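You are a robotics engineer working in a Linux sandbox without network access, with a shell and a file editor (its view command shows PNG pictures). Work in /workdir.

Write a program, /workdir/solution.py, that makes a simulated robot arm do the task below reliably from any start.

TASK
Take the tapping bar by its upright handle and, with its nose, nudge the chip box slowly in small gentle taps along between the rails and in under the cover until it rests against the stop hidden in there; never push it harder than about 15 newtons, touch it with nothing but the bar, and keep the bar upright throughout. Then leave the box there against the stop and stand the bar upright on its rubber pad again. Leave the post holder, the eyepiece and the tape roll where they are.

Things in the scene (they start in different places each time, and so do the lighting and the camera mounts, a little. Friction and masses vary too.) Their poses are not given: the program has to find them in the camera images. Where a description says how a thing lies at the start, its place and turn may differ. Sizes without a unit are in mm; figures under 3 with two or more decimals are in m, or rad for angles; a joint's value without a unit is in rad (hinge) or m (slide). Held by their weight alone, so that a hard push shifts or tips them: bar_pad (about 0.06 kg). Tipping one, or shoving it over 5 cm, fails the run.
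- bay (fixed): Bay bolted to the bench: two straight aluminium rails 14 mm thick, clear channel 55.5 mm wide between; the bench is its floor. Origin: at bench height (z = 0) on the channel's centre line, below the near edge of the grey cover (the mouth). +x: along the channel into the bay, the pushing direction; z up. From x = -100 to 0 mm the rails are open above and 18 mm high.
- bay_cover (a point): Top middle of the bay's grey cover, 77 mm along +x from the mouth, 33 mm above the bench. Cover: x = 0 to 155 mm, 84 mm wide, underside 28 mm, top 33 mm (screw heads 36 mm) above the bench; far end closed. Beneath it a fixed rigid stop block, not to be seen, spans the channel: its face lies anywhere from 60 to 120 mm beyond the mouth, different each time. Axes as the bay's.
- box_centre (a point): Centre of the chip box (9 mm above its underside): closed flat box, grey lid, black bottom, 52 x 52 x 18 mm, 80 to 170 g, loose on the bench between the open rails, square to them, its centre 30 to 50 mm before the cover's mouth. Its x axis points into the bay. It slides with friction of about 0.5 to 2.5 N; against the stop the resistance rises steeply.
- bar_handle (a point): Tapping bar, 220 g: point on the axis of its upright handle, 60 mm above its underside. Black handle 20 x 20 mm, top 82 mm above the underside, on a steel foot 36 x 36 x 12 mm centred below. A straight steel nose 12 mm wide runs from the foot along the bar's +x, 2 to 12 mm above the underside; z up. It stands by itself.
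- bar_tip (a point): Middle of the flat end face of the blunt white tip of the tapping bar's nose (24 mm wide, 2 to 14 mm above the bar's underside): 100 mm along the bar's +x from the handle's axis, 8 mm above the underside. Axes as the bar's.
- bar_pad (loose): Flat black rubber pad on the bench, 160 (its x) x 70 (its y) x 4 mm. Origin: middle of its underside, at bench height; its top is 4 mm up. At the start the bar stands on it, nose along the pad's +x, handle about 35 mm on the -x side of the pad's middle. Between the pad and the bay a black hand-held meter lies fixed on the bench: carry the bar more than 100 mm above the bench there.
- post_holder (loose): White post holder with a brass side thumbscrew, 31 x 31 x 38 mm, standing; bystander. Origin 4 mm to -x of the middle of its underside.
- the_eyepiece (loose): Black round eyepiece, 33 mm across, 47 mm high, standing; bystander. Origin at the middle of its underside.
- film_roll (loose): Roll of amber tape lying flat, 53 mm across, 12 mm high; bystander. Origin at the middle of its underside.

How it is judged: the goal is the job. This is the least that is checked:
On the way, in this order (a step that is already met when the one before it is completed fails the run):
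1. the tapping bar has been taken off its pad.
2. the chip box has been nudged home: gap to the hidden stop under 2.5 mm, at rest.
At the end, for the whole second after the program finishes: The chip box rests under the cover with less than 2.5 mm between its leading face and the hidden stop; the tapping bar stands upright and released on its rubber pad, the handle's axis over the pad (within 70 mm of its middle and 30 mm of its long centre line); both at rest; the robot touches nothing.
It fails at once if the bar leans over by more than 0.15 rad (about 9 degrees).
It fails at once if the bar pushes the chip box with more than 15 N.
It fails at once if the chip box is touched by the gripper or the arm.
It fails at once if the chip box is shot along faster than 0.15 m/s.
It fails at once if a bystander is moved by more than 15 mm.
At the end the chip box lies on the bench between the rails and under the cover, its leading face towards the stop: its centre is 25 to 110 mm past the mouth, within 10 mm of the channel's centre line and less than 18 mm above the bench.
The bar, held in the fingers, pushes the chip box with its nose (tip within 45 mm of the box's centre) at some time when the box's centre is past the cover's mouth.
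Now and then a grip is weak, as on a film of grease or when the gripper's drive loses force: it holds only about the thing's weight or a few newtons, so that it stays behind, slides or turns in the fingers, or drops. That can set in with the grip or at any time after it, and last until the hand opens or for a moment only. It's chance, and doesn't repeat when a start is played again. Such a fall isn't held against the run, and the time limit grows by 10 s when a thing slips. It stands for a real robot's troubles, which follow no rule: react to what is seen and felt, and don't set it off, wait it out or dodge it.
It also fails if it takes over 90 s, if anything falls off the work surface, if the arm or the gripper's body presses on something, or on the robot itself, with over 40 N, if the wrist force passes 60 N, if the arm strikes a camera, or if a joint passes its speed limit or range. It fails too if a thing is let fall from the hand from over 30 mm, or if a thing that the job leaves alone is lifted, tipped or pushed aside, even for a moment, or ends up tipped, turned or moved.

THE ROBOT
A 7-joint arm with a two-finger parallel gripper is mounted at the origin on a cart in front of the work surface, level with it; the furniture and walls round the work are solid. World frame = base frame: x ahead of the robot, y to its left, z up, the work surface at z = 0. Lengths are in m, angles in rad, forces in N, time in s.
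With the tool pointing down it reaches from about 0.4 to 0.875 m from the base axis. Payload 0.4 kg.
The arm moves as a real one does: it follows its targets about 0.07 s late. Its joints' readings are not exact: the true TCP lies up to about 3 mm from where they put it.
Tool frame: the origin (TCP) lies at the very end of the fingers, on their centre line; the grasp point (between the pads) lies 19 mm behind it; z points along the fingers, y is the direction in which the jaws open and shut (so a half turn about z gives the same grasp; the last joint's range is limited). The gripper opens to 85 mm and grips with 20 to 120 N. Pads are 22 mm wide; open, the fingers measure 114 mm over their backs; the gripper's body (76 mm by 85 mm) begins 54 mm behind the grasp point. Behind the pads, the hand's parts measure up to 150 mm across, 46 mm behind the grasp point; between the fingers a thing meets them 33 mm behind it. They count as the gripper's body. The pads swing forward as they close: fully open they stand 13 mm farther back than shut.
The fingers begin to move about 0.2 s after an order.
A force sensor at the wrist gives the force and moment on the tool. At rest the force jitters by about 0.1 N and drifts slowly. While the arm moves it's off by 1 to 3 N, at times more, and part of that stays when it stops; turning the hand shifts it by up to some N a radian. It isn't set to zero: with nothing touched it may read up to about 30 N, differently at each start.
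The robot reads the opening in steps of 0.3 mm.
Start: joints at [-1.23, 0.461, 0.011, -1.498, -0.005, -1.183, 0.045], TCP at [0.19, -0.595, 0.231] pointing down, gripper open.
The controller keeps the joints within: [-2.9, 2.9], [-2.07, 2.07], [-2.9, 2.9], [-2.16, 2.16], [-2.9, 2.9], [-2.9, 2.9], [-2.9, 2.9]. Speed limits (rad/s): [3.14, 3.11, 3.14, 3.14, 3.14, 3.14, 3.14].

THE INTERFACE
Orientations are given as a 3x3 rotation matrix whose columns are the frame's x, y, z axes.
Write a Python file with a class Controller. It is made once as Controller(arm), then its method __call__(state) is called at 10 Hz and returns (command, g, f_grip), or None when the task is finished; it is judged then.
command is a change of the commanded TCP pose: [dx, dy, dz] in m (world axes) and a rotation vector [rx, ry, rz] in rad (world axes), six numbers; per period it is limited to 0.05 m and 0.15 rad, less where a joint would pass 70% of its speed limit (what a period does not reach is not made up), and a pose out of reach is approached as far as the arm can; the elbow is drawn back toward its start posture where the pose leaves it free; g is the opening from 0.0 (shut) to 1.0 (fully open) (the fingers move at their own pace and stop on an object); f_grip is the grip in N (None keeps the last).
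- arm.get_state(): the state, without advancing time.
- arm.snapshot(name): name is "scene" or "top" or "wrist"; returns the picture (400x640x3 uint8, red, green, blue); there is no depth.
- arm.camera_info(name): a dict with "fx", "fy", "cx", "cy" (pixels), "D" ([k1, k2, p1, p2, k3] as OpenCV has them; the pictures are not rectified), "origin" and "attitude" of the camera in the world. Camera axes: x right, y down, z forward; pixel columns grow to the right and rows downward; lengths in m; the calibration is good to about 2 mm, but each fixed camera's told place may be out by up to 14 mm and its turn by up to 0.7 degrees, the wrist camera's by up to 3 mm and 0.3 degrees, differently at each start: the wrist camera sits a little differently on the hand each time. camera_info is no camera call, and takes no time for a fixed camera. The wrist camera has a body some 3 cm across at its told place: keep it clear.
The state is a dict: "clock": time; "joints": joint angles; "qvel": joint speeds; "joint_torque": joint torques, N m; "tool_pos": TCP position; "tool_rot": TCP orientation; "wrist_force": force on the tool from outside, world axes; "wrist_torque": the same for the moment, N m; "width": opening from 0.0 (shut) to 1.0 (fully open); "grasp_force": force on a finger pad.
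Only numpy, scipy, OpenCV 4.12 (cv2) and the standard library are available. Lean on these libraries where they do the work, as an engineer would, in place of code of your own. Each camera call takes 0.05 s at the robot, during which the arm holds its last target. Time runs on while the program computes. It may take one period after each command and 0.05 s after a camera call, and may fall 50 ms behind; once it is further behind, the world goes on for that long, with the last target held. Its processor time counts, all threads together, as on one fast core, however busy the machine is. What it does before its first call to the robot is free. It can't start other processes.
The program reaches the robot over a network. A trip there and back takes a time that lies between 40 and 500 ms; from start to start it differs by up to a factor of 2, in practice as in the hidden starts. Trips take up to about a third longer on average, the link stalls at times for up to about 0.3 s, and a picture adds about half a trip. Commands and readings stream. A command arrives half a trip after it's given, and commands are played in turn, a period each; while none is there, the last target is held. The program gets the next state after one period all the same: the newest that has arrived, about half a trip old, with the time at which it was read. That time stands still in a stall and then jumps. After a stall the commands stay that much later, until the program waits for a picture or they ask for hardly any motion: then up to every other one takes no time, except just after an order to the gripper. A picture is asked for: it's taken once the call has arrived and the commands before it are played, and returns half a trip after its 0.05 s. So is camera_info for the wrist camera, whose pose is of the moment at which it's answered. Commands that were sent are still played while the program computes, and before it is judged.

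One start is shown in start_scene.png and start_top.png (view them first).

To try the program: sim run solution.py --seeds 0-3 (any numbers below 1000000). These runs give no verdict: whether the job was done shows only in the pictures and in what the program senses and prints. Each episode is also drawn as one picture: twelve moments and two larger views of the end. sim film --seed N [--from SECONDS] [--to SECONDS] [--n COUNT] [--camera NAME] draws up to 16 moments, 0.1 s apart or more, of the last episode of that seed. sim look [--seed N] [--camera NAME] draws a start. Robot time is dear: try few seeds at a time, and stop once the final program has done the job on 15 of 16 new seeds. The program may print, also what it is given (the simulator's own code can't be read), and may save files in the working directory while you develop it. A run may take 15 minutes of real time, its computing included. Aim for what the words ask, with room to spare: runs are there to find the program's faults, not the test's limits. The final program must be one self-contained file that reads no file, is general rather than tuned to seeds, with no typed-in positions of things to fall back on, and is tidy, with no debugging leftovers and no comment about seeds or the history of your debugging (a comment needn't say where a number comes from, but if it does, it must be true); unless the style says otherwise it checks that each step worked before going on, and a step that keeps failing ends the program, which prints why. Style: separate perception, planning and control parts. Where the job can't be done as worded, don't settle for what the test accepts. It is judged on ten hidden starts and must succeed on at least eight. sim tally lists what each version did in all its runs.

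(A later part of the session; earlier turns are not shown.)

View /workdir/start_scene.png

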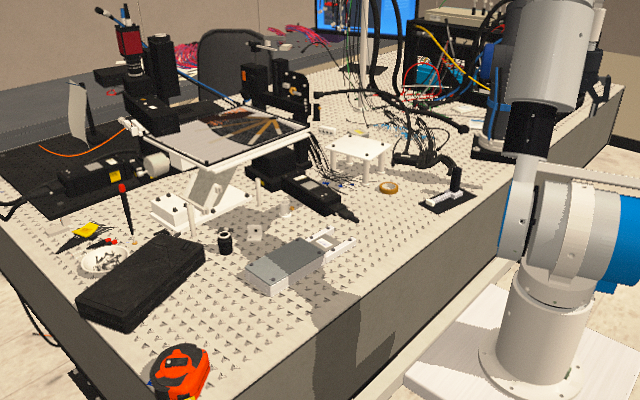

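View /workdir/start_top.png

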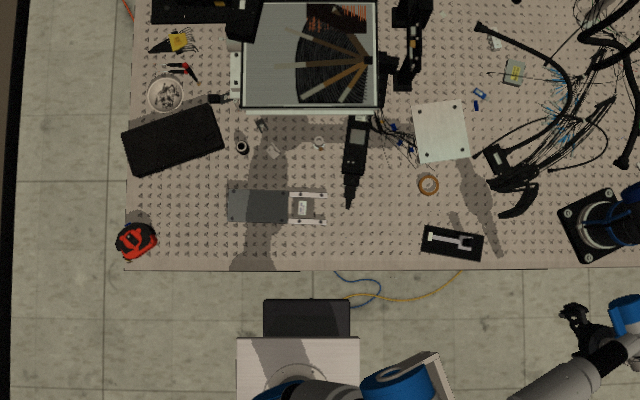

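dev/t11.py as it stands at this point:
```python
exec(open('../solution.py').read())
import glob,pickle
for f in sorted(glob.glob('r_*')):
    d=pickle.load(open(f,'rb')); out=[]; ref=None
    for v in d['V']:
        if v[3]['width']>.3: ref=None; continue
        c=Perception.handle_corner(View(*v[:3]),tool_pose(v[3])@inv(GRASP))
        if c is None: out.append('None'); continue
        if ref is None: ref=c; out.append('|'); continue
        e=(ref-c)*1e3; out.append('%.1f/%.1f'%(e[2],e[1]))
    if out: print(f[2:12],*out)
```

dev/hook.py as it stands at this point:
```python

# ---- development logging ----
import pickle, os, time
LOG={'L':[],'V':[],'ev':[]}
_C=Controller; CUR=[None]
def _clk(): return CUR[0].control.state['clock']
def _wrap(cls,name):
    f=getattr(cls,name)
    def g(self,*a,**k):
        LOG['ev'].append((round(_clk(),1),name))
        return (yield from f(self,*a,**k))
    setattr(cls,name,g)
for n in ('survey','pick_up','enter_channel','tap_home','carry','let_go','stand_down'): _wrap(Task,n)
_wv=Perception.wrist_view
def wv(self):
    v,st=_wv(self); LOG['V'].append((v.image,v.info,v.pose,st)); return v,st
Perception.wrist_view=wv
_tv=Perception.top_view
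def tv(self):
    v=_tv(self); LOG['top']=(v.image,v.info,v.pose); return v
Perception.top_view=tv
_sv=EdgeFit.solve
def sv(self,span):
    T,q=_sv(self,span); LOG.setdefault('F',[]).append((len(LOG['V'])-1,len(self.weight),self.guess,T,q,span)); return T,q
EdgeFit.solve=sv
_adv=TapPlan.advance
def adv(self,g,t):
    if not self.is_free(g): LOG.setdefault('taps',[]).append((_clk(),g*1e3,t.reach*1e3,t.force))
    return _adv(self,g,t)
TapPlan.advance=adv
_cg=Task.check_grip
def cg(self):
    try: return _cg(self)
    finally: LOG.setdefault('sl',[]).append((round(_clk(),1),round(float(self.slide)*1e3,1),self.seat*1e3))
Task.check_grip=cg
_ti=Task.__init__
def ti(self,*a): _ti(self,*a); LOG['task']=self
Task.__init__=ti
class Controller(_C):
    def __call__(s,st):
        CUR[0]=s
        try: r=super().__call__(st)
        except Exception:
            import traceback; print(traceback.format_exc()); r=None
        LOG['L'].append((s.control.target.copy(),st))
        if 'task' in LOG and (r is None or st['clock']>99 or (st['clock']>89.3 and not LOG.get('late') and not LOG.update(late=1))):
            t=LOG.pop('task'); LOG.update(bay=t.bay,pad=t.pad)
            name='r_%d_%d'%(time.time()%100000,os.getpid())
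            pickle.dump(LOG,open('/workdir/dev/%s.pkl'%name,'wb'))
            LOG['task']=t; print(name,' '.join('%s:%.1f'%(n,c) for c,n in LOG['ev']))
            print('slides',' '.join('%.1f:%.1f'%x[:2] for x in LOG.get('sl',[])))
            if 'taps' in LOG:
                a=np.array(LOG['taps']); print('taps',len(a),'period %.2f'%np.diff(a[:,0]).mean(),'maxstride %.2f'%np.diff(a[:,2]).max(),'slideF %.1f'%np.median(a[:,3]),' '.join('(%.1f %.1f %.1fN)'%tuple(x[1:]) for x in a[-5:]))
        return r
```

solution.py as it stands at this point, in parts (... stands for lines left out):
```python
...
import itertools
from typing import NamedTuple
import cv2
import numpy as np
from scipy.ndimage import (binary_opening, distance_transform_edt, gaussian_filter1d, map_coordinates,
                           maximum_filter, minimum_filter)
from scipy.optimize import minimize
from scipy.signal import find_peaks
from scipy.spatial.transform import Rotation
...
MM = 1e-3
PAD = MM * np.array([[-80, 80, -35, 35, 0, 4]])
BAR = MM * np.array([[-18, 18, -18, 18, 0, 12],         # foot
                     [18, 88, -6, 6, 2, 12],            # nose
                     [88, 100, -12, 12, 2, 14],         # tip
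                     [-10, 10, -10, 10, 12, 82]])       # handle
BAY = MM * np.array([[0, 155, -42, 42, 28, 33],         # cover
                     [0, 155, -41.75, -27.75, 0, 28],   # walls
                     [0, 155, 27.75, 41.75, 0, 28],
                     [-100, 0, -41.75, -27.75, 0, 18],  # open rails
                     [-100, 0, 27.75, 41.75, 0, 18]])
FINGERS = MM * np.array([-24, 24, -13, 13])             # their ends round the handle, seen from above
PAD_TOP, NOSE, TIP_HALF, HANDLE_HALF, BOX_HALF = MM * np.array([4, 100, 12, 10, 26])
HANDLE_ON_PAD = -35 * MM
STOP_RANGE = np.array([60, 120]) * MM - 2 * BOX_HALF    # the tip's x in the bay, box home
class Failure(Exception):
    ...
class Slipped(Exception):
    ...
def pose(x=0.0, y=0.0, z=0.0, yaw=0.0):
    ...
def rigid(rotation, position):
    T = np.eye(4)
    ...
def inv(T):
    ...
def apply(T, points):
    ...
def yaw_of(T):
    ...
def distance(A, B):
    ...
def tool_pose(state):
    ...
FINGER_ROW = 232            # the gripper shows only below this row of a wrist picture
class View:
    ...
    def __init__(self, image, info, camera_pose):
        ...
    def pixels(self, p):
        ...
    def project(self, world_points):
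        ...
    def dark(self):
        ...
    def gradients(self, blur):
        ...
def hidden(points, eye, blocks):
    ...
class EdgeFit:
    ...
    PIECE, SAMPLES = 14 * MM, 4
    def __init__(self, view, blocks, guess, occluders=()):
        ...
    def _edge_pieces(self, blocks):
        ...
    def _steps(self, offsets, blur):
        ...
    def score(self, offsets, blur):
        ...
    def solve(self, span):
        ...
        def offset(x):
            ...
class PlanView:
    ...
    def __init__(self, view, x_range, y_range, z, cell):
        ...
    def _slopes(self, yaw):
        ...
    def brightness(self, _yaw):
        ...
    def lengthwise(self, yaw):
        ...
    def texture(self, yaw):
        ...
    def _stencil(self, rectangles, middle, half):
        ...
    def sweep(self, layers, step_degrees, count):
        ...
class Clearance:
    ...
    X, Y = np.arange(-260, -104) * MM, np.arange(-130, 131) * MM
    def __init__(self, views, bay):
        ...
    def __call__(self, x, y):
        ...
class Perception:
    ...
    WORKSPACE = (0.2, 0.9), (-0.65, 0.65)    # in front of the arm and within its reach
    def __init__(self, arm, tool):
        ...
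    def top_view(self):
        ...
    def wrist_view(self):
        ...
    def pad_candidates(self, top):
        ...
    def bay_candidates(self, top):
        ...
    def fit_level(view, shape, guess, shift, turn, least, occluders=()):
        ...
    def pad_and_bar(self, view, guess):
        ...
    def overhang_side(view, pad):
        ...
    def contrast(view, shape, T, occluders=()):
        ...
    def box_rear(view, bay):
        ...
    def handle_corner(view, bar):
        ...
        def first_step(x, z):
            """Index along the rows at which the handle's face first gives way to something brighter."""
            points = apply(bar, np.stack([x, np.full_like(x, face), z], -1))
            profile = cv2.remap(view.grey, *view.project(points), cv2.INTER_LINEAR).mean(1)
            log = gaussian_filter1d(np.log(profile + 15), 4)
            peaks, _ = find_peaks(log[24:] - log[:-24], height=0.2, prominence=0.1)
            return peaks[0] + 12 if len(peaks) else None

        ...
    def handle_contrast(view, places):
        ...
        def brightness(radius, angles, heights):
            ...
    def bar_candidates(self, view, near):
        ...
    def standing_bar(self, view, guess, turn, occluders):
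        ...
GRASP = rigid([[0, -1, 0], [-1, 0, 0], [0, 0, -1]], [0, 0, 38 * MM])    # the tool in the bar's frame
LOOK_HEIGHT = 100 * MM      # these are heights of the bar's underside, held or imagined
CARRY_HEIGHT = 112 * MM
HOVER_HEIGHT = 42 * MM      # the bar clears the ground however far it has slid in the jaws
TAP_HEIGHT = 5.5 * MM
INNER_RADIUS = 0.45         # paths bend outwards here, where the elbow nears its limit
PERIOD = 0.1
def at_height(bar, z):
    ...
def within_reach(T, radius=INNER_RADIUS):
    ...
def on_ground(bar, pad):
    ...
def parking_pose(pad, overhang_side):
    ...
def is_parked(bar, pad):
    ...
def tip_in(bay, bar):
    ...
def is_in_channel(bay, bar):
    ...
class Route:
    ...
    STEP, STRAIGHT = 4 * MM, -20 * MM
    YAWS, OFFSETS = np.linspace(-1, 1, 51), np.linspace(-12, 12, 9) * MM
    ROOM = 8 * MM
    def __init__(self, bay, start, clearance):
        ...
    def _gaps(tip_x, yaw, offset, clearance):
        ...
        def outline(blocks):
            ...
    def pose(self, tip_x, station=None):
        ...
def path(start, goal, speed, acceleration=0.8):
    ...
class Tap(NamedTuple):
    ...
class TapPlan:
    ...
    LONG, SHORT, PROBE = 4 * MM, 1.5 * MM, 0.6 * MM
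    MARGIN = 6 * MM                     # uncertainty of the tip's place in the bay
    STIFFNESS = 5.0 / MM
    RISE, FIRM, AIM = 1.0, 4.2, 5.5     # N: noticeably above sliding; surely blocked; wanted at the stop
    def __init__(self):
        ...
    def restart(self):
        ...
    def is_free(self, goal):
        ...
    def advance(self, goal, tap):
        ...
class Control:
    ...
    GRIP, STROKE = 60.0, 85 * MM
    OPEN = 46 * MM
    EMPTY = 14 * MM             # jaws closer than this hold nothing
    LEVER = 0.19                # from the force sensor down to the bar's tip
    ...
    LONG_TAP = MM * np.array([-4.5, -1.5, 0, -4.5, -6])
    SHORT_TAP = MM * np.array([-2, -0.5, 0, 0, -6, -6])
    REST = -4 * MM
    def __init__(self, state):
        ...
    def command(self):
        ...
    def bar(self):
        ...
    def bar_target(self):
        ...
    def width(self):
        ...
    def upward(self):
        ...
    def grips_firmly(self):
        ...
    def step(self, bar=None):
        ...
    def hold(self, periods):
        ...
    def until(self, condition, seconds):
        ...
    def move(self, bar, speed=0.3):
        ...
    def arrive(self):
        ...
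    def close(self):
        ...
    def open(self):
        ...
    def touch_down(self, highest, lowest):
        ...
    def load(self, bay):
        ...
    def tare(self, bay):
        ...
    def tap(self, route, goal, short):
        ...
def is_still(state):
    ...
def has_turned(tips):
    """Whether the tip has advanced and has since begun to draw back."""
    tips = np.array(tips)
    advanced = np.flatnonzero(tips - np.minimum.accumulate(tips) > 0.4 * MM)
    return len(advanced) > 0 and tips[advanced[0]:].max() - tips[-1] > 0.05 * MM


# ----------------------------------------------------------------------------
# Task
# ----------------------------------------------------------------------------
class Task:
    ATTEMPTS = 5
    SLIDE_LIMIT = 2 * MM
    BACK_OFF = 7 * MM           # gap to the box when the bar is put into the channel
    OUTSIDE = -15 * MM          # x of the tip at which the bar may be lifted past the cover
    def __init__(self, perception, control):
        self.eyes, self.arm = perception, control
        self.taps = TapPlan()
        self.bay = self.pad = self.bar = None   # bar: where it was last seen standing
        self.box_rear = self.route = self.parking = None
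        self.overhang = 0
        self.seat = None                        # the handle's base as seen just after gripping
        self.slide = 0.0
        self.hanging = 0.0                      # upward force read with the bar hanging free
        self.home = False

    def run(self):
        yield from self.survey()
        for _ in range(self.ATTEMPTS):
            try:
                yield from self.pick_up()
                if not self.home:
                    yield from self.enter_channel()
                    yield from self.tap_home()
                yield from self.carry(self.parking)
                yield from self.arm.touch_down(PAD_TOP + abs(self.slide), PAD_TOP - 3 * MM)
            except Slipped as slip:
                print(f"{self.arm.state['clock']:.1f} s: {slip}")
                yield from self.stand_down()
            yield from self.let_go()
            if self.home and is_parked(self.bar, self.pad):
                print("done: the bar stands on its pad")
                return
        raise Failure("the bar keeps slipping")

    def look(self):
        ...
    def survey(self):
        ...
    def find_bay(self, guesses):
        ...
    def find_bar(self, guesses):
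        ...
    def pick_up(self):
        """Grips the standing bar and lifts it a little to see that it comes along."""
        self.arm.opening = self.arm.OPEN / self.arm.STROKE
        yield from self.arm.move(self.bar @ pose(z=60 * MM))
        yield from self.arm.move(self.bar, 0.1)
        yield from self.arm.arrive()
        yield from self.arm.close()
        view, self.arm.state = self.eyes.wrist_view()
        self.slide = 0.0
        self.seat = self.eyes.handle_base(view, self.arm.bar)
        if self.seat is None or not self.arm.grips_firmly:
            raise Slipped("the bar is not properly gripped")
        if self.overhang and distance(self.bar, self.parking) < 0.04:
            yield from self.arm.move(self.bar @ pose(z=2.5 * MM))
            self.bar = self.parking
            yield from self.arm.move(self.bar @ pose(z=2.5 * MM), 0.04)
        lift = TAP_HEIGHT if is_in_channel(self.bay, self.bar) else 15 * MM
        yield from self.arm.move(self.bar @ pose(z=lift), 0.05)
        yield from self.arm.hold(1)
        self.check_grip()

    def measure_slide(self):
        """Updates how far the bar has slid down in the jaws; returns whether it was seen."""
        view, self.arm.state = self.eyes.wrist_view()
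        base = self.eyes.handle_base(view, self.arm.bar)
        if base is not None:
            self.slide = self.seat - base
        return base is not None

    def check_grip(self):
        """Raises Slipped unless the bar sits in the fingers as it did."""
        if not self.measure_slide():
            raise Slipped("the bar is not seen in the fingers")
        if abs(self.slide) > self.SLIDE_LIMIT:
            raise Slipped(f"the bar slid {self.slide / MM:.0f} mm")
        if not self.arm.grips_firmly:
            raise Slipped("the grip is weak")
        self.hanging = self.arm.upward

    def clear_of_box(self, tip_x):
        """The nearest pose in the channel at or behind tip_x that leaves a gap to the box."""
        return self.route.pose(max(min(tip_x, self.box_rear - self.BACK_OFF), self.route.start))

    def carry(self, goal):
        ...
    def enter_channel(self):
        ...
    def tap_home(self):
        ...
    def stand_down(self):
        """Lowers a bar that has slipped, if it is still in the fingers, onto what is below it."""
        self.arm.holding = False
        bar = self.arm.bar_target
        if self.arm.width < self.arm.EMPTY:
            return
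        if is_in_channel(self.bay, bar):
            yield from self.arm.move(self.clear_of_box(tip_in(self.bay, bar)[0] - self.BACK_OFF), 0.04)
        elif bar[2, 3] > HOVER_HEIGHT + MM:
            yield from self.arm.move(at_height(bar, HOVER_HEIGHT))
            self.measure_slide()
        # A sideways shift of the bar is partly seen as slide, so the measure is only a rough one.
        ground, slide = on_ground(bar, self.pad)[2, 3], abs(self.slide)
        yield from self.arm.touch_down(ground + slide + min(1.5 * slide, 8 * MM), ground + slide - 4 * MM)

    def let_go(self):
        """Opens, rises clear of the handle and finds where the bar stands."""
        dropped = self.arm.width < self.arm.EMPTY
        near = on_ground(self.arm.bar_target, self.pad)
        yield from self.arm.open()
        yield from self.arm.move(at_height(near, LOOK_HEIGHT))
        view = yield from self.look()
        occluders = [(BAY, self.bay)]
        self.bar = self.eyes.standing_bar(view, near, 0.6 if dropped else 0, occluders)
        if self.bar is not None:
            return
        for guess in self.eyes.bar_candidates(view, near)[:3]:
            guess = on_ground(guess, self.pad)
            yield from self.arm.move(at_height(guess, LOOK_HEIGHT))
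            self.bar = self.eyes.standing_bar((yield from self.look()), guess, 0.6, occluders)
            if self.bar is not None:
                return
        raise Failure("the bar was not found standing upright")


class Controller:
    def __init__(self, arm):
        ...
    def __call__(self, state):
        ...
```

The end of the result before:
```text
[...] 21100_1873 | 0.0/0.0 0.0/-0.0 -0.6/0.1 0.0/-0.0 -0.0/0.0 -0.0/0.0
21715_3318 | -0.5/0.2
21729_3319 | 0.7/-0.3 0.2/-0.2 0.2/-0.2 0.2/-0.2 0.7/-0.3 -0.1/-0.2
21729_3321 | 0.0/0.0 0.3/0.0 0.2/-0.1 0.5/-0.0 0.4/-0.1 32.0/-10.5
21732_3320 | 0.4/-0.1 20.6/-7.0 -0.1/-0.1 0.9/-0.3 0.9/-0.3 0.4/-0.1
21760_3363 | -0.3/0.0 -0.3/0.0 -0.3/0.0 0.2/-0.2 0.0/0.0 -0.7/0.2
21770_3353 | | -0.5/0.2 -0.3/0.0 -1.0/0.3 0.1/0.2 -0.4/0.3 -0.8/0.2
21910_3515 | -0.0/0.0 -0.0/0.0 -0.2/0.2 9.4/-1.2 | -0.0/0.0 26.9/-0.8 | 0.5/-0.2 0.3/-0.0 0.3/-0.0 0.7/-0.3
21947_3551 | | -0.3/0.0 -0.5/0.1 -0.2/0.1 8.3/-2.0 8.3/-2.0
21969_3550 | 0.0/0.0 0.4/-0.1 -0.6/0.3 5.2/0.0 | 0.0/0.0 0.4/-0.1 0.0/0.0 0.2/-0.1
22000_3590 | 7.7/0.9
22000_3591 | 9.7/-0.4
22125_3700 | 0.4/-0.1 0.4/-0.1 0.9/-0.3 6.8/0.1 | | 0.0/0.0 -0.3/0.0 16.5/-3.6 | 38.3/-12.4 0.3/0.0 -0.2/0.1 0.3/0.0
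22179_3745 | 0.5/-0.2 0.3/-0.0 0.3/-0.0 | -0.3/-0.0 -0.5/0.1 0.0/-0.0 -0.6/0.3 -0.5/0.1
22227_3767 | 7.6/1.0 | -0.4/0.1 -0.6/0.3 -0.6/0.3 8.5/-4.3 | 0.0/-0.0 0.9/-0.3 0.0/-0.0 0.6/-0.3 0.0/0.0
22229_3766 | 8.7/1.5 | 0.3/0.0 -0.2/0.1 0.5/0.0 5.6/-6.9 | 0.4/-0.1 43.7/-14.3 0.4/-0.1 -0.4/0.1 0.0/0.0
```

```bash
cd /workdir/dev; cat > t12.py <<'E'
exec(open('../solution.py').read())
import glob,pickle
o=[]
for f,k in (('20851_1679',6),('20892_1710',0),('20892_1710',4),('21046_1828',5),('21086_1890',1),('21729_3321',6),('21732_3320',2),('21732_3320',0)):
    d=pickle.load(open('r_'+f+'.pkl','rb')); v=[v for v in d['V'] if v[3]['width']<.3][k]
    o.append(cv2.resize((255*(v[0][180:250,225:325]/255)**.6).astype(np.uint8),None,fx=4,fy=4,interpolation=cv2.INTER_CUBIC))
cv2.imwrite('o.png',np.vstack([np.hstack(o[:4]),np.hstack(o[4:])])[...,::-1])
E
python3 t12.py; sed -i 's/            peaks, _ = find_peaks(log\[24:\] - log\[:-24\], height=0.2, prominence=0.1)/            steps = log[24:] - log[:-24]\n            peaks, _ = find_peaks(steps, height=max(0.2, 0.6 * steps.max()))/' ../solution.py; python3 t11.py
```

View /workdir/dev/o.png

```text
20513_1375 | -0.4/0.1 0.0/-0.0 0.2/0.0 -0.1/0.1 -0.1/0.1 -0.1/0.1 -0.8/0.3
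20521_1379 | -0.8/-0.0 -0.7/0.2 -0.2/0.2 0.0/-0.0 0.5/-0.0 0.5/-0.2 -0.5/-0.0
20670_1509 | 0.0/0.0 0.0/0.0 | -0.2/0.1
20670_1511 | 0.5/-0.2 0.9/-0.3 | 0.2/-0.1
20673_1508 | 0.4/-0.1 -0.2/0.1 | -0.2/0.0
20689_1541 | -0.2/0.1 0.0/-0.0 |
20704_1550 | 0.0/0.0 -0.0/0.0 | 0.0/0.0
20833_1678 | 0.5/-0.2 1.2/-0.3 0.0/-0.0 1.2/-0.3 0.9/-0.3 0.7/-0.2 0.9/-0.3
20849_1680 | 0.0/0.0 0.0/0.0 -0.3/-0.0 0.9/-0.3 0.2/-0.1 0.2/-0.1 -0.4/0.1
20851_1679 | 0.7/-0.1 0.1/0.1 0.1/0.1 -0.4/0.1 0.4/-0.1 -1.0/0.4 -0.6/0.3
20852_1677 | 0.3/0.0 -0.0/0.0 0.3/0.0 0.5/0.0 0.3/0.0 -0.6/0.3 -0.2/0.2
20892_1710 | 0.4/-0.1 0.4/-0.1 0.4/-0.1 0.6/-0.3 0.4/-0.1 0.7/-0.1 0.6/-0.3
20892_1718 | 0.0/0.0 0.0/0.0 -0.2/0.1 0.0/0.0 -0.2/0.1 -0.5/0.1 0.5/-0.1
21043_1829 | 0.0/0.0 0.3/0.0 -0.5/0.2 0.5/-0.2 -0.0/0.0 0.3/0.0
21046_1828 | 0.4/-0.1 0.4/-0.1 0.2/0.0 -0.2/0.0 0.8/-0.3 0.0/0.0
21059_1830 | | -0.5/0.2 -0.7/0.3 -0.2/0.2 -0.2/0.2 -0.7/0.3 -0.5/0.2
21086_1876 | 0.4/-0.1 0.4/-0.1 -0.2/0.1 0.3/0.0 0.1/0.1 0.0/0.0
21086_1890 | -1.3/0.4 -1.7/0.6 -0.3/0.0 0.0/0.0 -0.4/0.1 0.3/0.0
21100_1873 | 0.0/0.0 0.0/-0.0 -0.6/0.1 0.0/-0.0 -0.0/0.0 -0.0/0.0
21715_3318 | -0.5/0.2
21729_3319 | 0.7/-0.3 0.2/-0.2 0.2/-0.2 0.2/-0.2 0.7/-0.3 -0.1/-0.2
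21729_3321 | 0.0/0.0 0.3/0.0 0.2/-0.1 0.5/-0.0 0.4/-0.1 0.3/0.0
21732_3320 | 0.4/-0.1 -0.3/-0.0 -0.1/-0.1 0.9/-0.3 0.9/-0.3 0.4/-0.1
21760_3363 | -0.3/0.0 -0.3/0.0 -0.3/0.0 0.2/-0.2 0.0/0.0 -0.7/0.2
21770_3353 | | -0.5/0.2 -0.3/0.0 -1.0/0.3 0.1/0.2 -0.4/0.3 -0.8/0.2
21910_3515 | -0.0/0.0 -0.0/0.0 -0.2/0.2 9.4/-1.2 | -0.0/0.0 26.9/-0.8 | 0.5/-0.2 0.3/-0.0 0.3/-0.0 0.7/-0.3
21947_3551 | | -0.3/0.0 -0.5/0.1 -0.2/0.1 8.3/-2.0 8.3/-2.0
21969_3550 | 0.0/0.0 0.4/-0.1 -0.6/0.3 5.2/0.0 | 0.0/0.0 0.4/-0.1 0.0/0.0 0.2/-0.1
22000_3590 | 7.7/0.9
22000_3591 | 9.7/-0.4
22125_3700 | 0.4/-0.1 0.4/-0.1 0.9/-0.3 6.8/0.1 | | 0.0/0.0 -0.3/0.0 16.5/-3.6 | 0.3/0.0 0.3/0.0 -0.2/0.1 0.3/0.0
22179_3745 | 0.5/-0.2 0.3/-0.0 0.3/-0.0 | -0.3/-0.0 -0.5/0.1 0.0/-0.0 -0.6/0.3 -0.5/0.1
22227_3767 | 7.6/1.0 | -0.4/0.1 -0.6/0.3 -0.6/0.3 8.5/-4.3 | 0.0/-0.0 0.9/-0.3 0.0/-0.0 0.6/-0.3 0.0/0.0
22229_3766 | 8.7/1.5 | 0.3/0.0 -0.2/0.1 0.5/0.0 5.6/-6.9 | 0.4/-0.1 0.0/0.0 0.4/-0.1 -0.4/0.1 0.0/0.0
```

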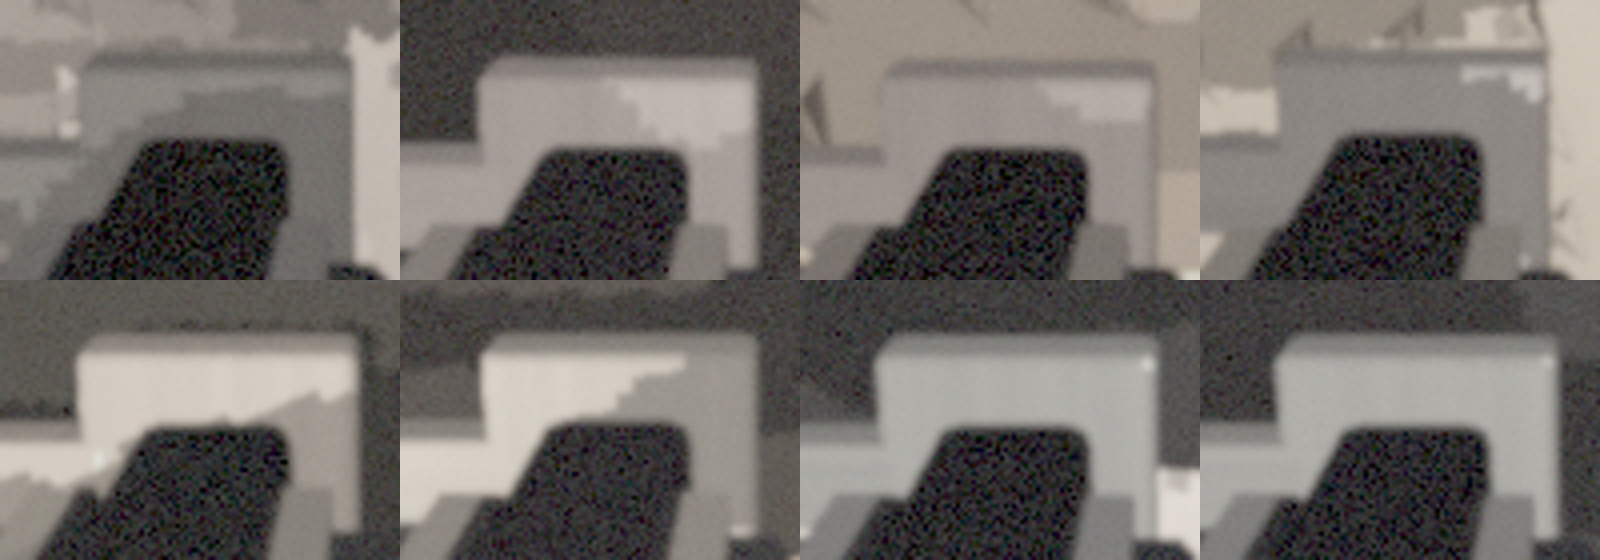

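```bash
cd /workdir/dev; python3 - <<'E'
s=open('../solution.py').read()
def sub(a,b,new):
    global s
    i=s.index(a); j=s.index(b,i); s=s[:i]+new+s[j:]
sub("    def measure_slide(","        if not self.arm.grips_firmly:\n            raise Slipped(\"the grip is weak",'''    def measure_slide(self):
        """Updates how far the bar has slid down in the jaws; returns its whole shift, or None if unseen."""
        view, self.arm.state = self.eyes.wrist_view()
        corner = self.eyes.handle_corner(view, self.arm.bar)
        if corner is None:
            return None
        self.slide = max(self.seat[2] - corner[2], 0.0)
        return corner - self.seat

    def check_grip(self):
        """Raises Slipped unless the bar sits in the fingers as it did."""
        shift = self.measure_slide()
        if shift is None:
            raise Slipped("the bar is not seen in the fingers")
        if np.any(np.abs(shift) > self.SHIFT_LIMIT):
            raise Slipped(f"the bar moved {np.linalg.norm(shift) / MM:.0f} mm in the fingers")
''')
s=s.replace("SLIDE_LIMIT = 2 * MM","SHIFT_LIMIT = MM * np.array([1.5, 1.5, 3])")
s=s.replace("self.seat = self.eyes.handle_base(","self.seat = self.eyes.handle_corner(").replace("# the handle's base as","# the handle's corner as")
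s=s.replace("PAD_TOP + abs(self.slide)","PAD_TOP + self.slide")
sub("            yield from self.arm.move(at_height(bar, HOVER_HEIGHT))\n            self.measure_slide()","    def let_go",'''            yield from self.arm.move(at_height(bar, HOVER_HEIGHT))
        if self.seat is not None:
            self.measure_slide()
        # The bar may still be sliding, so start feeling for the ground early.
        expected = on_ground(bar, self.pad)[2, 3] + self.slide
        yield from self.arm.touch_down(expected + min(self.slide, 6 * MM), expected - 4 * MM)

''')
open('../solution.py','w').write(s)
h=open('hook.py').read().replace("self.seat*1e3","0"); open('hook.py','w').write(h)
E
sed -n '/^class Perception/,$p' ../solution.py
```

```text
class Perception:
    """Takes pictures and turns them into poses."""
    WORKSPACE = (0.2, 0.9), (-0.65, 0.65)    # in front of the arm and within its reach

    def __init__(self, arm, tool):
        self.arm = arm
        self.info = arm.camera_info("wrist")
        self.mount = inv(tool) @ rigid(self.info["attitude"], self.info["origin"])

    def top_view(self):
        info = self.arm.camera_info("top")
        return View(self.arm.snapshot("top"), info, rigid(info["attitude"], info["origin"]))

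    def wrist_view(self):
        """A wrist picture and the robot's state at that moment."""
        image = self.arm.snapshot("wrist")
        state = self.arm.get_state()
        return View(image, self.info, tool_pose(state) @ self.mount), state

    def pad_candidates(self, top):
        """A dark rectangle on the light bench, with the bright bar on it."""
        plan = PlanView(top, *self.WORKSPACE, 10 * MM, 3.5 * MM)
        shape = [(-88, 88, -43, 43, 1), (-80, 80, -35, 35, -0.62), (-53, -17, -18, 18, 0.3),
                 (-17, 55, -6, 6, 1.8), (55, 65, -12, 12, 1.8)]
        return plan.sweep([(plan.brightness, shape)], 6, 3)

    def bay_candidates(self, top):
        """The long edges of rails and cover, round a plain cover."""
        plan = PlanView(top, *self.WORKSPACE, 26 * MM, 3 * MM)
        edges = [(-100, end, y - 1.6, y + 1.6, 1) for y, end in ((-42, 155), (42, 155), (-28, 0), (28, 0))]
        edges += [(x - 1.6, x + 1.6, -42, 42, -1) for x in (0, 155)]
        edges += [(x, x + 25, -45, 45, -0.1) for x in (-130, 160)]      # the edges end here
        return plan.sweep([(plan.lengthwise, edges), (plan.texture, [(10, 145, -33, 33, -0.25)])], 4, 3)

    @staticmethod
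    def fit_level(view, shape, guess, shift, turn, least, occluders=()):
        """Pose of a shape that lies level near the guess, or None."""
        T, _ = EdgeFit(view, shape, guess, occluders).solve([shift, shift, 0, 0, 0, turn])
        T, found = EdgeFit(view, shape, T, occluders).solve([MM, MM, 0, 0, 0, 0.01])
        return T if found > least else None

    def pad_and_bar(self, view, guess):
        """Poses of the pad and of the bar on it, whichever way it points, or Nones."""
        pad = self.fit_level(view, PAD, guess, 0.035, 0.12, 0.7)
        if pad is None:
            return None, None
        options = []
        for end in (pad, pad @ pose(yaw=np.pi)):
            fit = EdgeFit(view, BAR, end @ pose(HANDLE_ON_PAD, 0, PAD_TOP))
            options.append((end, *fit.solve([0.018, 0.018, 0, 0, 0, 0.2])))
        pad, bar, _ = max(options, key=lambda option: self.contrast(view, BAR, option[1]))
        return pad, self.fit_level(view, BAR, bar, MM, 0.01, 0.75)

    @staticmethod
    def overhang_side(view, pad):
        """The side (sign of y) from which the meter reaches over the pad's front end, or 0."""
        x, y = np.meshgrid(np.arange(30, 110) * MM, np.arange(-60, 61) * MM)
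        u, v = view.project(apply(pad, np.stack([x, y, np.full_like(x, PAD_TOP)], -1)))
        beside_pad = (x > PAD[0, 1] + 6 * MM) | (np.abs(y) > PAD[0, 3] + 6 * MM)
        meter = (cv2.remap(view.dark(), u, v, cv2.INTER_NEAREST) > 0) & beside_pad & (v < FINGER_ROW)
        return np.sign(y[meter].mean()) if meter.sum() > 100 else 0

    @staticmethod
    def contrast(view, shape, T, occluders=()):
        return EdgeFit(view, shape, T, occluders).score(np.zeros((1, 6)), 0.7)[0]

    @staticmethod
    def box_rear(view, bay):
        """The x at which the box's black trailing face meets the floor, seen from behind, or None."""
        xs = np.arange(-95, -35, 0.25) * MM
        x, y = np.meshgrid(xs, np.linspace(-18, 18, 37) * MM)
        floor = apply(bay, np.stack([x, y, np.zeros_like(x)], -1))
        profile = np.median(cv2.remap(view.log, *view.project(floor), cv2.INTER_LINEAR), axis=0)
        profile = gaussian_filter1d(profile, 3)
        darkest = profile.argmin()
        level = np.median(profile[max(darkest - 60, 0):max(darkest - 20, 1)])
        if level - profile[darkest] < 0.25:
            return None
        return xs[np.flatnonzero(profile[:darkest] > (level + profile[darkest]) / 2)[-1]]

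    @staticmethod
    def handle_corner(view, bar):
        """Where the front corner of the held bar's black handle meets its steel foot, or None.

        The point is in the bar's nominal frame. The jaws fix its x, so one picture gives
        the rest, whatever lies behind the bar; it moves when the bar slides or swings.
        """
        eye = (inv(bar) @ view.pose)[:3, 3]
        face = np.sign(eye[1]) * HANDLE_HALF

        def first_step(x, z):
            """Index along the rows at which the handle's face first gives way to something brighter."""
            points = apply(bar, np.stack([x, np.full_like(x, face), z], -1))
            profile = cv2.remap(view.grey, *view.project(points), cv2.INTER_LINEAR).mean(1)
            log = gaussian_filter1d(np.log(profile + 15), 4)
            steps = log[24:] - log[:-24]
            peaks, _ = find_peaks(steps, height=max(0.2, 0.6 * steps.max()))
            return peaks[0] + 12 if len(peaks) else None

        heights, forward = np.arange(42, -30, -0.25) * MM, np.arange(0, 16, 0.08) * MM
        base = first_step(*np.meshgrid(np.linspace(-5, 4, 15) * MM, heights))
        if base is None:
            return None
        front = first_step(*np.meshgrid(forward, heights[base] + np.linspace(5, 12, 8) * MM, indexing="ij"))
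        if front is None:
            return None
        ray = np.array([forward[front], face, heights[base]]) - eye
        return eye + ray * (HANDLE_HALF - eye[0]) / ray[0]

    @staticmethod
    def handle_contrast(view, places):
        """For each place: how much darker a handle standing there is seen than its foot (log ratio)."""
        towards = view.pose[:2, 3] - places[:, :2]
        bearing = np.arctan2(towards[:, 1], towards[:, 0])[:, None]

        def brightness(radius, angles, heights):
            angle = bearing + angles
            offsets = np.stack(np.broadcast_arrays(radius * np.cos(angle), radius * np.sin(angle), heights), -1)
            return cv2.remap(view.log, *view.project(places[:, None] + offsets), cv2.INTER_LINEAR,
                             borderMode=cv2.BORDER_REPLICATE)

        handle = brightness(5.5 * MM, np.tile(np.arange(4) * np.pi / 2, 4), MM * np.repeat([22, 40, 58, 76], 4))
        foot = brightness(15.5 * MM, np.linspace(-1.2, 1.2, 7), 12 * MM)
        return np.sort(foot)[:, 1] - np.sort(handle)[:, -5]

    def bar_candidates(self, view, near):
        """Likely poses of a bar standing within a hand's breadth or two of a pose."""
        axis = np.arange(-0.15, 0.15, 2.5 * MM)
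        x, y = np.meshgrid(axis + near[0, 3], axis + near[1, 3])
        score = self.handle_contrast(view, np.stack([x, y, np.full_like(x, 2 * MM)], -1).reshape(-1, 3))
        score = score.reshape(x.shape)
        peaks = np.flatnonzero((score == maximum_filter(score, 15)) & (score > 0.3))
        guesses = [pose(x.flat[k], y.flat[k], 0, yaw_of(near)) for k in peaks]
        fits = [EdgeFit(view, BAR, guess).solve([5 * MM, 5 * MM, 0, 0, 0, 0.4]) for guess in guesses]
        return [bar for bar, found in sorted(fits, key=lambda fit: -fit[1]) if found > 0.4]

    def standing_bar(self, view, guess, turn, occluders):
        """Pose of the bar standing near the guess, or None. Steel hardly shows on the bench; the handle does."""
        fits = [EdgeFit(view, BAR, guess @ pose(yaw=yaw), occluders).solve([0.01, 0.01, 0, 0, 0, 0.15])
                for yaw in np.linspace(-turn, turn, 1 + 2 * round(turn / 0.3))]
        bar, found = max(fits, key=lambda fit: self.contrast(view, BAR, fit[0], occluders))
        handle = self.handle_contrast(view, bar[None, :3, 3])[0]
        return bar if (found > 0.35 and handle > 0.25) or (found > 0.75 and handle > 0.1) else None


# ----------------------------------------------------------------------------
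# Planning
# ----------------------------------------------------------------------------
GRASP = rigid([[0, -1, 0], [-1, 0, 0], [0, 0, -1]], [0, 0, 38 * MM])    # the tool in the bar's frame
LOOK_HEIGHT = 100 * MM      # these are heights of the bar's underside, held or imagined
CARRY_HEIGHT = 112 * MM
HOVER_HEIGHT = 42 * MM      # the bar clears the ground however far it has slid in the jaws
TAP_HEIGHT = 5.5 * MM
INNER_RADIUS = 0.45         # paths bend outwards here, where the elbow nears its limit
PERIOD = 0.1


def at_height(bar, z):
    return pose(*bar[:2, 3], z, yaw_of(bar))


def within_reach(T, radius=INNER_RADIUS):
    """The pose moved outwards from the arm's base, if need be, to the given radius."""
    scale = max(1.0, radius / np.hypot(*T[:2, 3]))
    return rigid(T[:3, :3], T[:3, 3] * [scale, scale, 1])


def on_ground(bar, pad):
    """The bar's pose when stood down where it is, on the pad if its foot is over the pad."""
    outline = apply(inv(pad) @ bar, MM * np.array([[-18, -18, 0], [-18, 18, 0], [18, -18, 0], [18, 18, 0]]))
    return at_height(bar, PAD_TOP if (np.abs(outline[:, :2]) < PAD[0, 1:4:2]).all(1).any() else 0.0)


def parking_pose(pad, overhang_side):
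    """Where on the pad the bar leaves and lands vertically: drawn back and turned from an overhang."""
    if not overhang_side:
        return pad @ pose(HANDLE_ON_PAD, 0, PAD_TOP)
    return pad @ pose(-53 * MM, -overhang_side * 5 * MM, PAD_TOP, -overhang_side * 0.13)


def is_parked(bar, pad):
    x, y, _ = (inv(pad) @ bar)[:3, 3]
    return -62 * MM < x < -10 * MM and abs(y) < 16 * MM and abs(yaw_of(inv(pad) @ bar)) < 0.35


def tip_in(bay, bar):
    """The middle of the bar's tip in the bay's frame, but with the x of its leading corner."""
    local = inv(bay) @ bar
    return apply(local, np.array([NOSE, 0, 0])) + [TIP_HALF * abs(local[1, 0]), 0, 0]


def is_in_channel(bay, bar):
    x, y, z = tip_in(bay, bar)
    return -0.1 < x < 0.08 and abs(y) < 20 * MM and z < 12 * MM


class Route:
    """The bar's heading and sideways offset for each x of its tip along the channel.

    Straight down the middle, unless the meter lies behind the rails: then the bar
    starts at a slant and straightens before its foot enters the channel.
    """
    STEP, STRAIGHT = 4 * MM, -20 * MM
    YAWS, OFFSETS = np.linspace(-1, 1, 51), np.linspace(-12, 12, 9) * MM
    ROOM = 8 * MM

    def __init__(self, bay, start, clearance):
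        self.bay, self.start = bay, start
        self.stations = np.linspace(start, self.STRAIGHT, 2 + int((self.STRAIGHT - start) / self.STEP))
        yaw, offset = np.meshgrid(self.YAWS, self.OFFSETS, indexing="ij")
        gaps = np.array([self._gaps(x, yaw, offset, clearance) for x in self.stations])
        costs = (np.maximum(self.ROOM - gaps, 0) / MM) ** 2 + 8 * np.abs(yaw) + np.abs(offset) / 0.01
        costs[-1][(np.abs(yaw) > 1e-6) | (np.abs(offset) > 1e-6)] = np.inf
        for k in reversed(range(len(costs) - 1)):
            costs[k] += minimum_filter(costs[k + 1], size=(7, 3))
        rows, columns = np.indices(yaw.shape)
        picks = [np.unravel_index(costs[0].argmin(), yaw.shape)]
        for cost in costs[1:]:
            near = (np.abs(rows - picks[-1][0]) <= 3) & (np.abs(columns - picks[-1][1]) <= 1)
            picks.append(np.unravel_index(np.where(near, cost, np.inf).argmin(), yaw.shape))
        self.yaws, self.offsets = [yaw[p] for p in picks], [offset[p] for p in picks]
        self.least_gap = min(gap[p] for gap, p in zip(gaps, picks))

    @staticmethod
    def _gaps(tip_x, yaw, offset, clearance):
        """Least gap between the bar and the rails or the meter, for arrays of headings and offsets."""
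        def outline(blocks):
            t = np.linspace(0, 1, 13)
            points = np.concatenate([a + t * (b - a) for x0, x1, y0, y1, *_ in blocks
                                     for a, b in itertools.pairwise([x0 + 1j * y0, x1 + 1j * y0, x1 + 1j * y1,
                                                                     x0 + 1j * y1, x0 + 1j * y0])])
            tip = tip_x - TIP_HALF * np.abs(np.sin(yaw)) + 1j * offset
            placed = tip[..., None] + np.exp(1j * yaw)[..., None] * (points - NOSE)
            return placed.real, placed.imag

        x, y = outline(BAR[:3])
        rail_end, _, inner, outer, *_ = BAY[-1]
        behind, beside = rail_end - x, np.maximum(inner - np.abs(y), np.abs(y) - outer)
        rails = np.where((behind > 0) & (beside > 0), np.hypot(behind, beside), np.maximum(behind, beside))
        return np.minimum(rails.min(-1), clearance(*outline([*BAR[:2], FINGERS])).min(-1))

    def pose(self, tip_x, station=None):
        """The bar's pose with its tip at tip_x, slanted as at the given station (its own by default)."""
        station = tip_x if station is None else station
        yaw, offset = (np.interp(station, self.stations, values) for values in (self.yaws, self.offsets))
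        return self.bay @ pose(tip_x - TIP_HALF * abs(np.sin(yaw)), offset, TAP_HEIGHT, yaw) @ pose(-NOSE)


def path(start, goal, speed, acceleration=0.8):
    """Poses a period apart from start to goal, easing in and out."""
    shift = goal[:3, 3] - start[:3, 3]
    turn = Rotation.from_matrix(goal[:3, :3] @ start[:3, :3].T).as_rotvec()
    length = np.linalg.norm(shift)
    duration = max(length / speed, np.sqrt(6 * length / acceleration), np.linalg.norm(turn) / 0.7)
    inner = min(INNER_RADIUS, np.hypot(*start[:2, 3]), np.hypot(*goal[:2, 3]))
    steps = max(2, int(np.ceil(duration / PERIOD)))
    for t in np.arange(1, steps + 1) / steps:
        s = t * t * (3 - 2 * t)
        rotation = Rotation.from_rotvec(s * turn).as_matrix() @ start[:3, :3]
        yield within_reach(rigid(rotation, start[:3, 3] + s * shift), inner)


class Tap(NamedTuple):
    """What the readings showed of one tap."""
    reach: float            # the tip's farthest x in the bay
    force: float            # the highest push
    upward: float           # raw upward force on the tool
    complete: bool          # no readings went missing


class TapPlan:
    """Chooses each tap's goal, the x the tip is sent to, from the outcome of the taps before it.

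    Against the stop the force rises by about STIFFNESS, so where the stop may be
    the taps are short enough that a whole one stays well under the force limit.
    """
    LONG, SHORT, PROBE = 4 * MM, 1.5 * MM, 0.6 * MM
    MARGIN = 6 * MM                     # uncertainty of the tip's place in the bay
    STIFFNESS = 5.0 / MM
    RISE, FIRM, AIM = 1.0, 4.2, 5.5     # N: noticeably above sliding; surely blocked; wanted at the stop

    def __init__(self):
        self.sliding = []               # forces of the taps that moved the box
        self.lags = []                  # how far these fell short of their goals
        self.restart()

    def restart(self):
        self.firm_at = None             # reach of the last firm tap
        self.blocked = False            # two firm taps reached equally far

    def is_free(self, goal):
        """Whether a tap to this goal ends short of any possible stop."""
< truncated lines 293-375 >
...he bar left the fingers")

    def hold(self, periods):
        for _ in range(periods):
            yield from self.step()

    def until(self, condition, seconds):
        """Holds still until the condition is met; returns whether it was met in time."""
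        deadline = self.state["clock"] + seconds
        while not condition() and self.state["clock"] < deadline:
            yield from self.step()
        return condition()

    def move(self, bar, speed=0.3):
        for waypoint in path(self.bar_target, bar, speed):
            yield from self.step(waypoint)

    def arrive(self):
        """Waits for the arm to stand at its target, making up what the controller left out."""
        goal = self.target
        for _ in range(3):
            if (yield from self.until(lambda: distance(tool_pose(self.state), goal) < 2.5 * MM
                                      and is_still(self.state), 1.6)):
                return
            self.target = self.sent = tool_pose(self.state)
            yield from self.move(goal @ inv(GRASP), 0.05)
        raise Failure("the arm does not reach its target")

    def close(self):
        self.opening = 0.0
        yield from self.until(lambda: self.grips_firmly, 1.6)
        yield from self.hold(1)
        self.holding = True

    def open(self):
        self.holding, self.opening = False, self.OPEN / self.STROKE
        if not (yield from self.until(lambda: self.width > self.OPEN - 6 * MM, 2.5)):
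            raise Failure("the gripper does not open")

    def touch_down(self, highest, lowest):
        """Lowers the bar straight down, feeling for the ground in small steps between two heights."""
        bar, before = self.bar_target, self.upward
        z = min(bar[2, 3], highest + 3 * MM)
        yield from self.move(at_height(bar, z), 0.12)
        yield from self.until(lambda: self.bar[2, 3] < z + 2 * MM and is_still(self.state), 0.9)
        borne = min(self.upward + 1.5, before + 4.0)
        while self.upward < borne and z > lowest:
            z -= 1.5 * MM
            yield from self.step(at_height(bar, z))
            yield from self.until(lambda: self.upward >= borne, 0.5)
        yield from self.step(at_height(bar, self.bar[2, 3] + 1.2 * MM))     # rest on it, do not press

    def load(self, bay):
        """Raw push along the bay as the force and as the moment tell it, and the upward force."""
        return np.array([-self.state["wrist_force"] @ bay[:3, 0],
                         self.state["wrist_torque"] @ bay[:3, 1] / self.LEVER, self.upward])

    def tare(self, bay):
        """Takes the present load as that with the tip clear of the box."""
        self.unloaded = [self.load(bay)]

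    def tap(self, route, goal, short):
        """Plays one tap and returns its outcome.

        A short tap ends only when the readings show the tip drawing back again, so
        that its outcome is known, whatever the delay, before the next one begins.
        """
        shape = self.SHORT_TAP if short else self.LONG_TAP
        clocks, tips, loads = [self.state["clock"]], [], []
        for k, offset in enumerate(itertools.chain(shape, itertools.repeat(self.REST))):
            if k >= len(shape) and (not short or has_turned(tips) or clocks[-1] > clocks[0] + 1.6):
                break
            station = goal - TapPlan.LONG * max(1 - k / (len(shape) - 1), 0)
            yield from self.step(route.pose(goal + offset, station))
            clocks.append(self.state["clock"])
            tips.append(tip_in(route.bay, self.bar)[0])
            loads.append(self.load(route.bay))
        push = (np.array(loads) - np.median(self.unloaded[-5:], axis=0)) @ [0.25, 0.75, 0]
        self.unloaded.append(loads[np.argmin(tips)])
        upward = np.percentile(loads, 25, axis=0)[2]
        return Tap(max(tips), push.max(), upward, np.diff(clocks[-5:]).max() < 2.2 * PERIOD)


def is_still(state):
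    return np.abs(state["qvel"]).max() < 0.04


def has_turned(tips):
    """Whether the tip has advanced and has since begun to draw back."""
    tips = np.array(tips)
    advanced = np.flatnonzero(tips - np.minimum.accumulate(tips) > 0.4 * MM)
    return len(advanced) > 0 and tips[advanced[0]:].max() - tips[-1] > 0.05 * MM


# ----------------------------------------------------------------------------
# Task
# ----------------------------------------------------------------------------
class Task:
    ATTEMPTS = 5
    SHIFT_LIMIT = MM * np.array([1.5, 1.5, 3])
    BACK_OFF = 7 * MM           # gap to the box when the bar is put into the channel
    OUTSIDE = -15 * MM          # x of the tip at which the bar may be lifted past the cover

    def __init__(self, perception, control):
        self.eyes, self.arm = perception, control
        self.taps = TapPlan()
        self.bay = self.pad = self.bar = None   # bar: where it was last seen standing
        self.box_rear = self.route = self.parking = None
        self.overhang = 0
        self.seat = None                        # the handle's corner as seen just after gripping
        self.slide = 0.0
        self.hanging = 0.0                      # upward force read with the bar hanging free
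        self.home = False

    def run(self):
        yield from self.survey()
        for _ in range(self.ATTEMPTS):
            try:
                yield from self.pick_up()
                if not self.home:
                    yield from self.enter_channel()
                    yield from self.tap_home()
                yield from self.carry(self.parking)
                yield from self.arm.touch_down(PAD_TOP + self.slide, PAD_TOP - 3 * MM)
            except Slipped as slip:
                print(f"{self.arm.state['clock']:.1f} s: {slip}")
                yield from self.stand_down()
            yield from self.let_go()
            if self.home and is_parked(self.bar, self.pad):
                print("done: the bar stands on its pad")
                return
        raise Failure("the bar keeps slipping")

    def look(self):
        """A wrist view taken with the arm at rest."""
        yield from self.arm.hold(3)
        view, self.arm.state = self.eyes.wrist_view()
        if not is_still(self.arm.state) or distance(tool_pose(self.arm.state), self.arm.target) > 3 * MM:
            yield from self.arm.arrive()
            view, self.arm.state = self.eyes.wrist_view()
        return view

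    def survey(self):
        """Finds everything and plans the way into the channel, with the hand still empty."""
        top = self.eyes.top_view()
        bays, pads = self.eyes.bay_candidates(top), self.eyes.pad_candidates(top)
        yield from self.find_bay(bays)
        yield from self.find_bar(pads)

    def find_bay(self, guesses):
        for guess in guesses:
            yield from self.arm.move(guess @ pose(-20 * MM, 0, LOOK_HEIGHT))
            over_bay = yield from self.look()
            self.bay = self.eyes.fit_level(over_bay, BAY, guess, 0.035, 0.08, 0.5)
            if self.bay is not None:
                break
        else:
            raise Failure("the bay was not found")
        yield from self.arm.move(within_reach(self.bay @ pose(-0.16, 0.045, LOOK_HEIGHT)))
        behind_bay = yield from self.look()
        self.box_rear = self.eyes.box_rear(behind_bay, self.bay)
        if self.box_rear is None:
            raise Failure("the chip box was not found between the rails")
        self.route = Route(self.bay, self.box_rear - self.BACK_OFF, Clearance([over_bay, behind_bay], self.bay))
        if self.route.least_gap < -2 * MM:
            raise Failure("the meter leaves no way to bring the bar behind the box")

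    def find_bar(self, guesses):
        for guess in guesses:
            if guess[:3, 0] @ self.bay[:3, 0] < 0:      # either end will do to look; spare the wrist
                guess = guess @ pose(yaw=np.pi)
            yield from self.arm.move(guess @ pose(HANDLE_ON_PAD, 0, LOOK_HEIGHT))
            view = yield from self.look()
            self.pad, self.bar = self.eyes.pad_and_bar(view, guess)
            if self.bar is not None:
                self.overhang = self.eyes.overhang_side(view, self.pad)
                self.parking = parking_pose(self.pad, self.overhang)
                return
        raise Failure("the bar was not found on its pad")

    def pick_up(self):
        """Grips the standing bar and lifts it a little to see that it comes along."""
        self.arm.opening = self.arm.OPEN / self.arm.STROKE
        yield from self.arm.move(self.bar @ pose(z=60 * MM))
        yield from self.arm.move(self.bar, 0.1)
        yield from self.arm.arrive()
        yield from self.arm.close()
        view, self.arm.state = self.eyes.wrist_view()
        self.slide = 0.0
        self.seat = self.eyes.handle_corner(view, self.arm.bar)
        if self.seat is None or not self.arm.grips_firmly:
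            raise Slipped("the bar is not properly gripped")
        if self.overhang and distance(self.bar, self.parking) < 0.04:
            yield from self.arm.move(self.bar @ pose(z=2.5 * MM))
            self.bar = self.parking
            yield from self.arm.move(self.bar @ pose(z=2.5 * MM), 0.04)
        lift = TAP_HEIGHT if is_in_channel(self.bay, self.bar) else 15 * MM
        yield from self.arm.move(self.bar @ pose(z=lift), 0.05)
        yield from self.arm.hold(1)
        self.check_grip()

    def measure_slide(self):
        """Updates how far the bar has slid down in the jaws; returns its whole shift, or None if unseen."""
        view, self.arm.state = self.eyes.wrist_view()
        corner = self.eyes.handle_corner(view, self.arm.bar)
        if corner is None:
            return None
        self.slide = max(self.seat[2] - corner[2], 0.0)
        return corner - self.seat

    def check_grip(self):
        """Raises Slipped unless the bar sits in the fingers as it did."""
        shift = self.measure_slide()
        if shift is None:
            raise Slipped("the bar is not seen in the fingers")
        if np.any(np.abs(shift) > self.SHIFT_LIMIT):
            raise Slipped(f"the bar moved {np.linalg.norm(shift) / MM:.0f} mm in the fingers")
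        if not self.arm.grips_firmly:
            raise Slipped("the grip is weak")
        self.hanging = self.arm.upward

    def clear_of_box(self, tip_x):
        """The nearest pose in the channel at or behind tip_x that leaves a gap to the box."""
        return self.route.pose(max(min(tip_x, self.box_rear - self.BACK_OFF), self.route.start))

    def carry(self, goal):
        """Takes the bar out from under the cover, up, across, and down to above the goal."""
        bar = self.arm.bar_target
        if is_in_channel(self.bay, bar):
            bar = self.clear_of_box(min(tip_in(self.bay, bar)[0], self.OUTSIDE))
            yield from self.arm.move(bar, 0.07)
            yield from self.arm.move(at_height(bar, 20 * MM), 0.05)
            yield from self.arm.hold(1)
            self.check_grip()
        yield from self.arm.move(at_height(bar, CARRY_HEIGHT))
        self.check_grip()
        yield from self.arm.move(at_height(goal, CARRY_HEIGHT), 0.25)
        yield from self.arm.move(at_height(goal, HOVER_HEIGHT))
        self.check_grip()

    def enter_channel(self):
        """Brings the tip to just behind the box, on the channel's centre line."""
        if is_in_channel(self.bay, self.bar):
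            start = self.clear_of_box(tip_in(self.bay, self.bar)[0])
        else:
            start = self.clear_of_box(self.OUTSIDE)
            yield from self.carry(start)
        yield from self.arm.move(start, 0.05)
        if distance(start, self.clear_of_box(np.inf)) > MM:
            yield from self.arm.move(self.clear_of_box(np.inf), 0.04)
        yield from self.arm.arrive()

    def tap_home(self):
        """Taps the box along until two firm taps move it no further."""
        self.arm.tare(self.bay)
        self.taps.restart()
        goal = self.box_rear - 3 * MM
        while not self.taps.blocked:
            tap = yield from self.arm.tap(self.route, goal, short=not self.taps.is_free(goal))
            self.box_rear = max(self.box_rear, tap.reach)
            if tap.upward > self.hanging + 4:
                raise Slipped("the bar drags on the bench")
            if tap.upward > self.hanging + 1.3 or not self.arm.grips_firmly:
                self.check_grip()
                self.hanging = tap.upward
            goal = self.taps.advance(goal, tap)
        self.check_grip()
        self.home = True
        print(f"box home: stop {(tap.reach + 2 * BOX_HALF) / MM:.0f} mm past the mouth, last tap {tap.force:.1f} N")

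    def stand_down(self):
        """Lowers a bar that has slipped, if it is still in the fingers, onto what is below it."""
        self.arm.holding = False
        bar = self.arm.bar_target
        if self.arm.width < self.arm.EMPTY:
            return
        if is_in_channel(self.bay, bar):
            yield from self.arm.move(self.clear_of_box(tip_in(self.bay, bar)[0] - self.BACK_OFF), 0.04)
        elif bar[2, 3] > HOVER_HEIGHT + MM:
            yield from self.arm.move(at_height(bar, HOVER_HEIGHT))
        if self.seat is not None:
            self.measure_slide()
        # The bar may still be sliding, so start feeling for the ground early.
        expected = on_ground(bar, self.pad)[2, 3] + self.slide
        yield from self.arm.touch_down(expected + min(self.slide, 6 * MM), expected - 4 * MM)

    def let_go(self):
        """Opens, rises clear of the handle and finds where the bar stands."""
        dropped = self.arm.width < self.arm.EMPTY
        near = on_ground(self.arm.bar_target, self.pad)
        yield from self.arm.open()
        yield from self.arm.move(at_height(near, LOOK_HEIGHT))
        view = yield from self.look()
        occluders = [(BAY, self.bay)]
        self.bar = self.eyes.standing_bar(view, near, 0.6 if dropped else 0, occluders)
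        if self.bar is not None:
            return
        for guess in self.eyes.bar_candidates(view, near)[:3]:
            guess = on_ground(guess, self.pad)
            yield from self.arm.move(at_height(guess, LOOK_HEIGHT))
            self.bar = self.eyes.standing_bar((yield from self.look()), guess, 0.6, occluders)
            if self.bar is not None:
                return
        raise Failure("the bar was not found standing upright")


class Controller:
    def __init__(self, arm):
        self.arm = arm
        self.control = self.steps = None

    def __call__(self, state):
        if self.control is None:
            self.control = Control(state)
            self.steps = Task(Perception(self.arm, tool_pose(state)), self.control).run()
        self.control.state = state
        try:
            next(self.steps)
        except StopIteration:
            return None
        except Failure as failure:
            print(f"stopped at {state['clock']:.1f} s: {failure}")
            return None
        return self.control.command()
```

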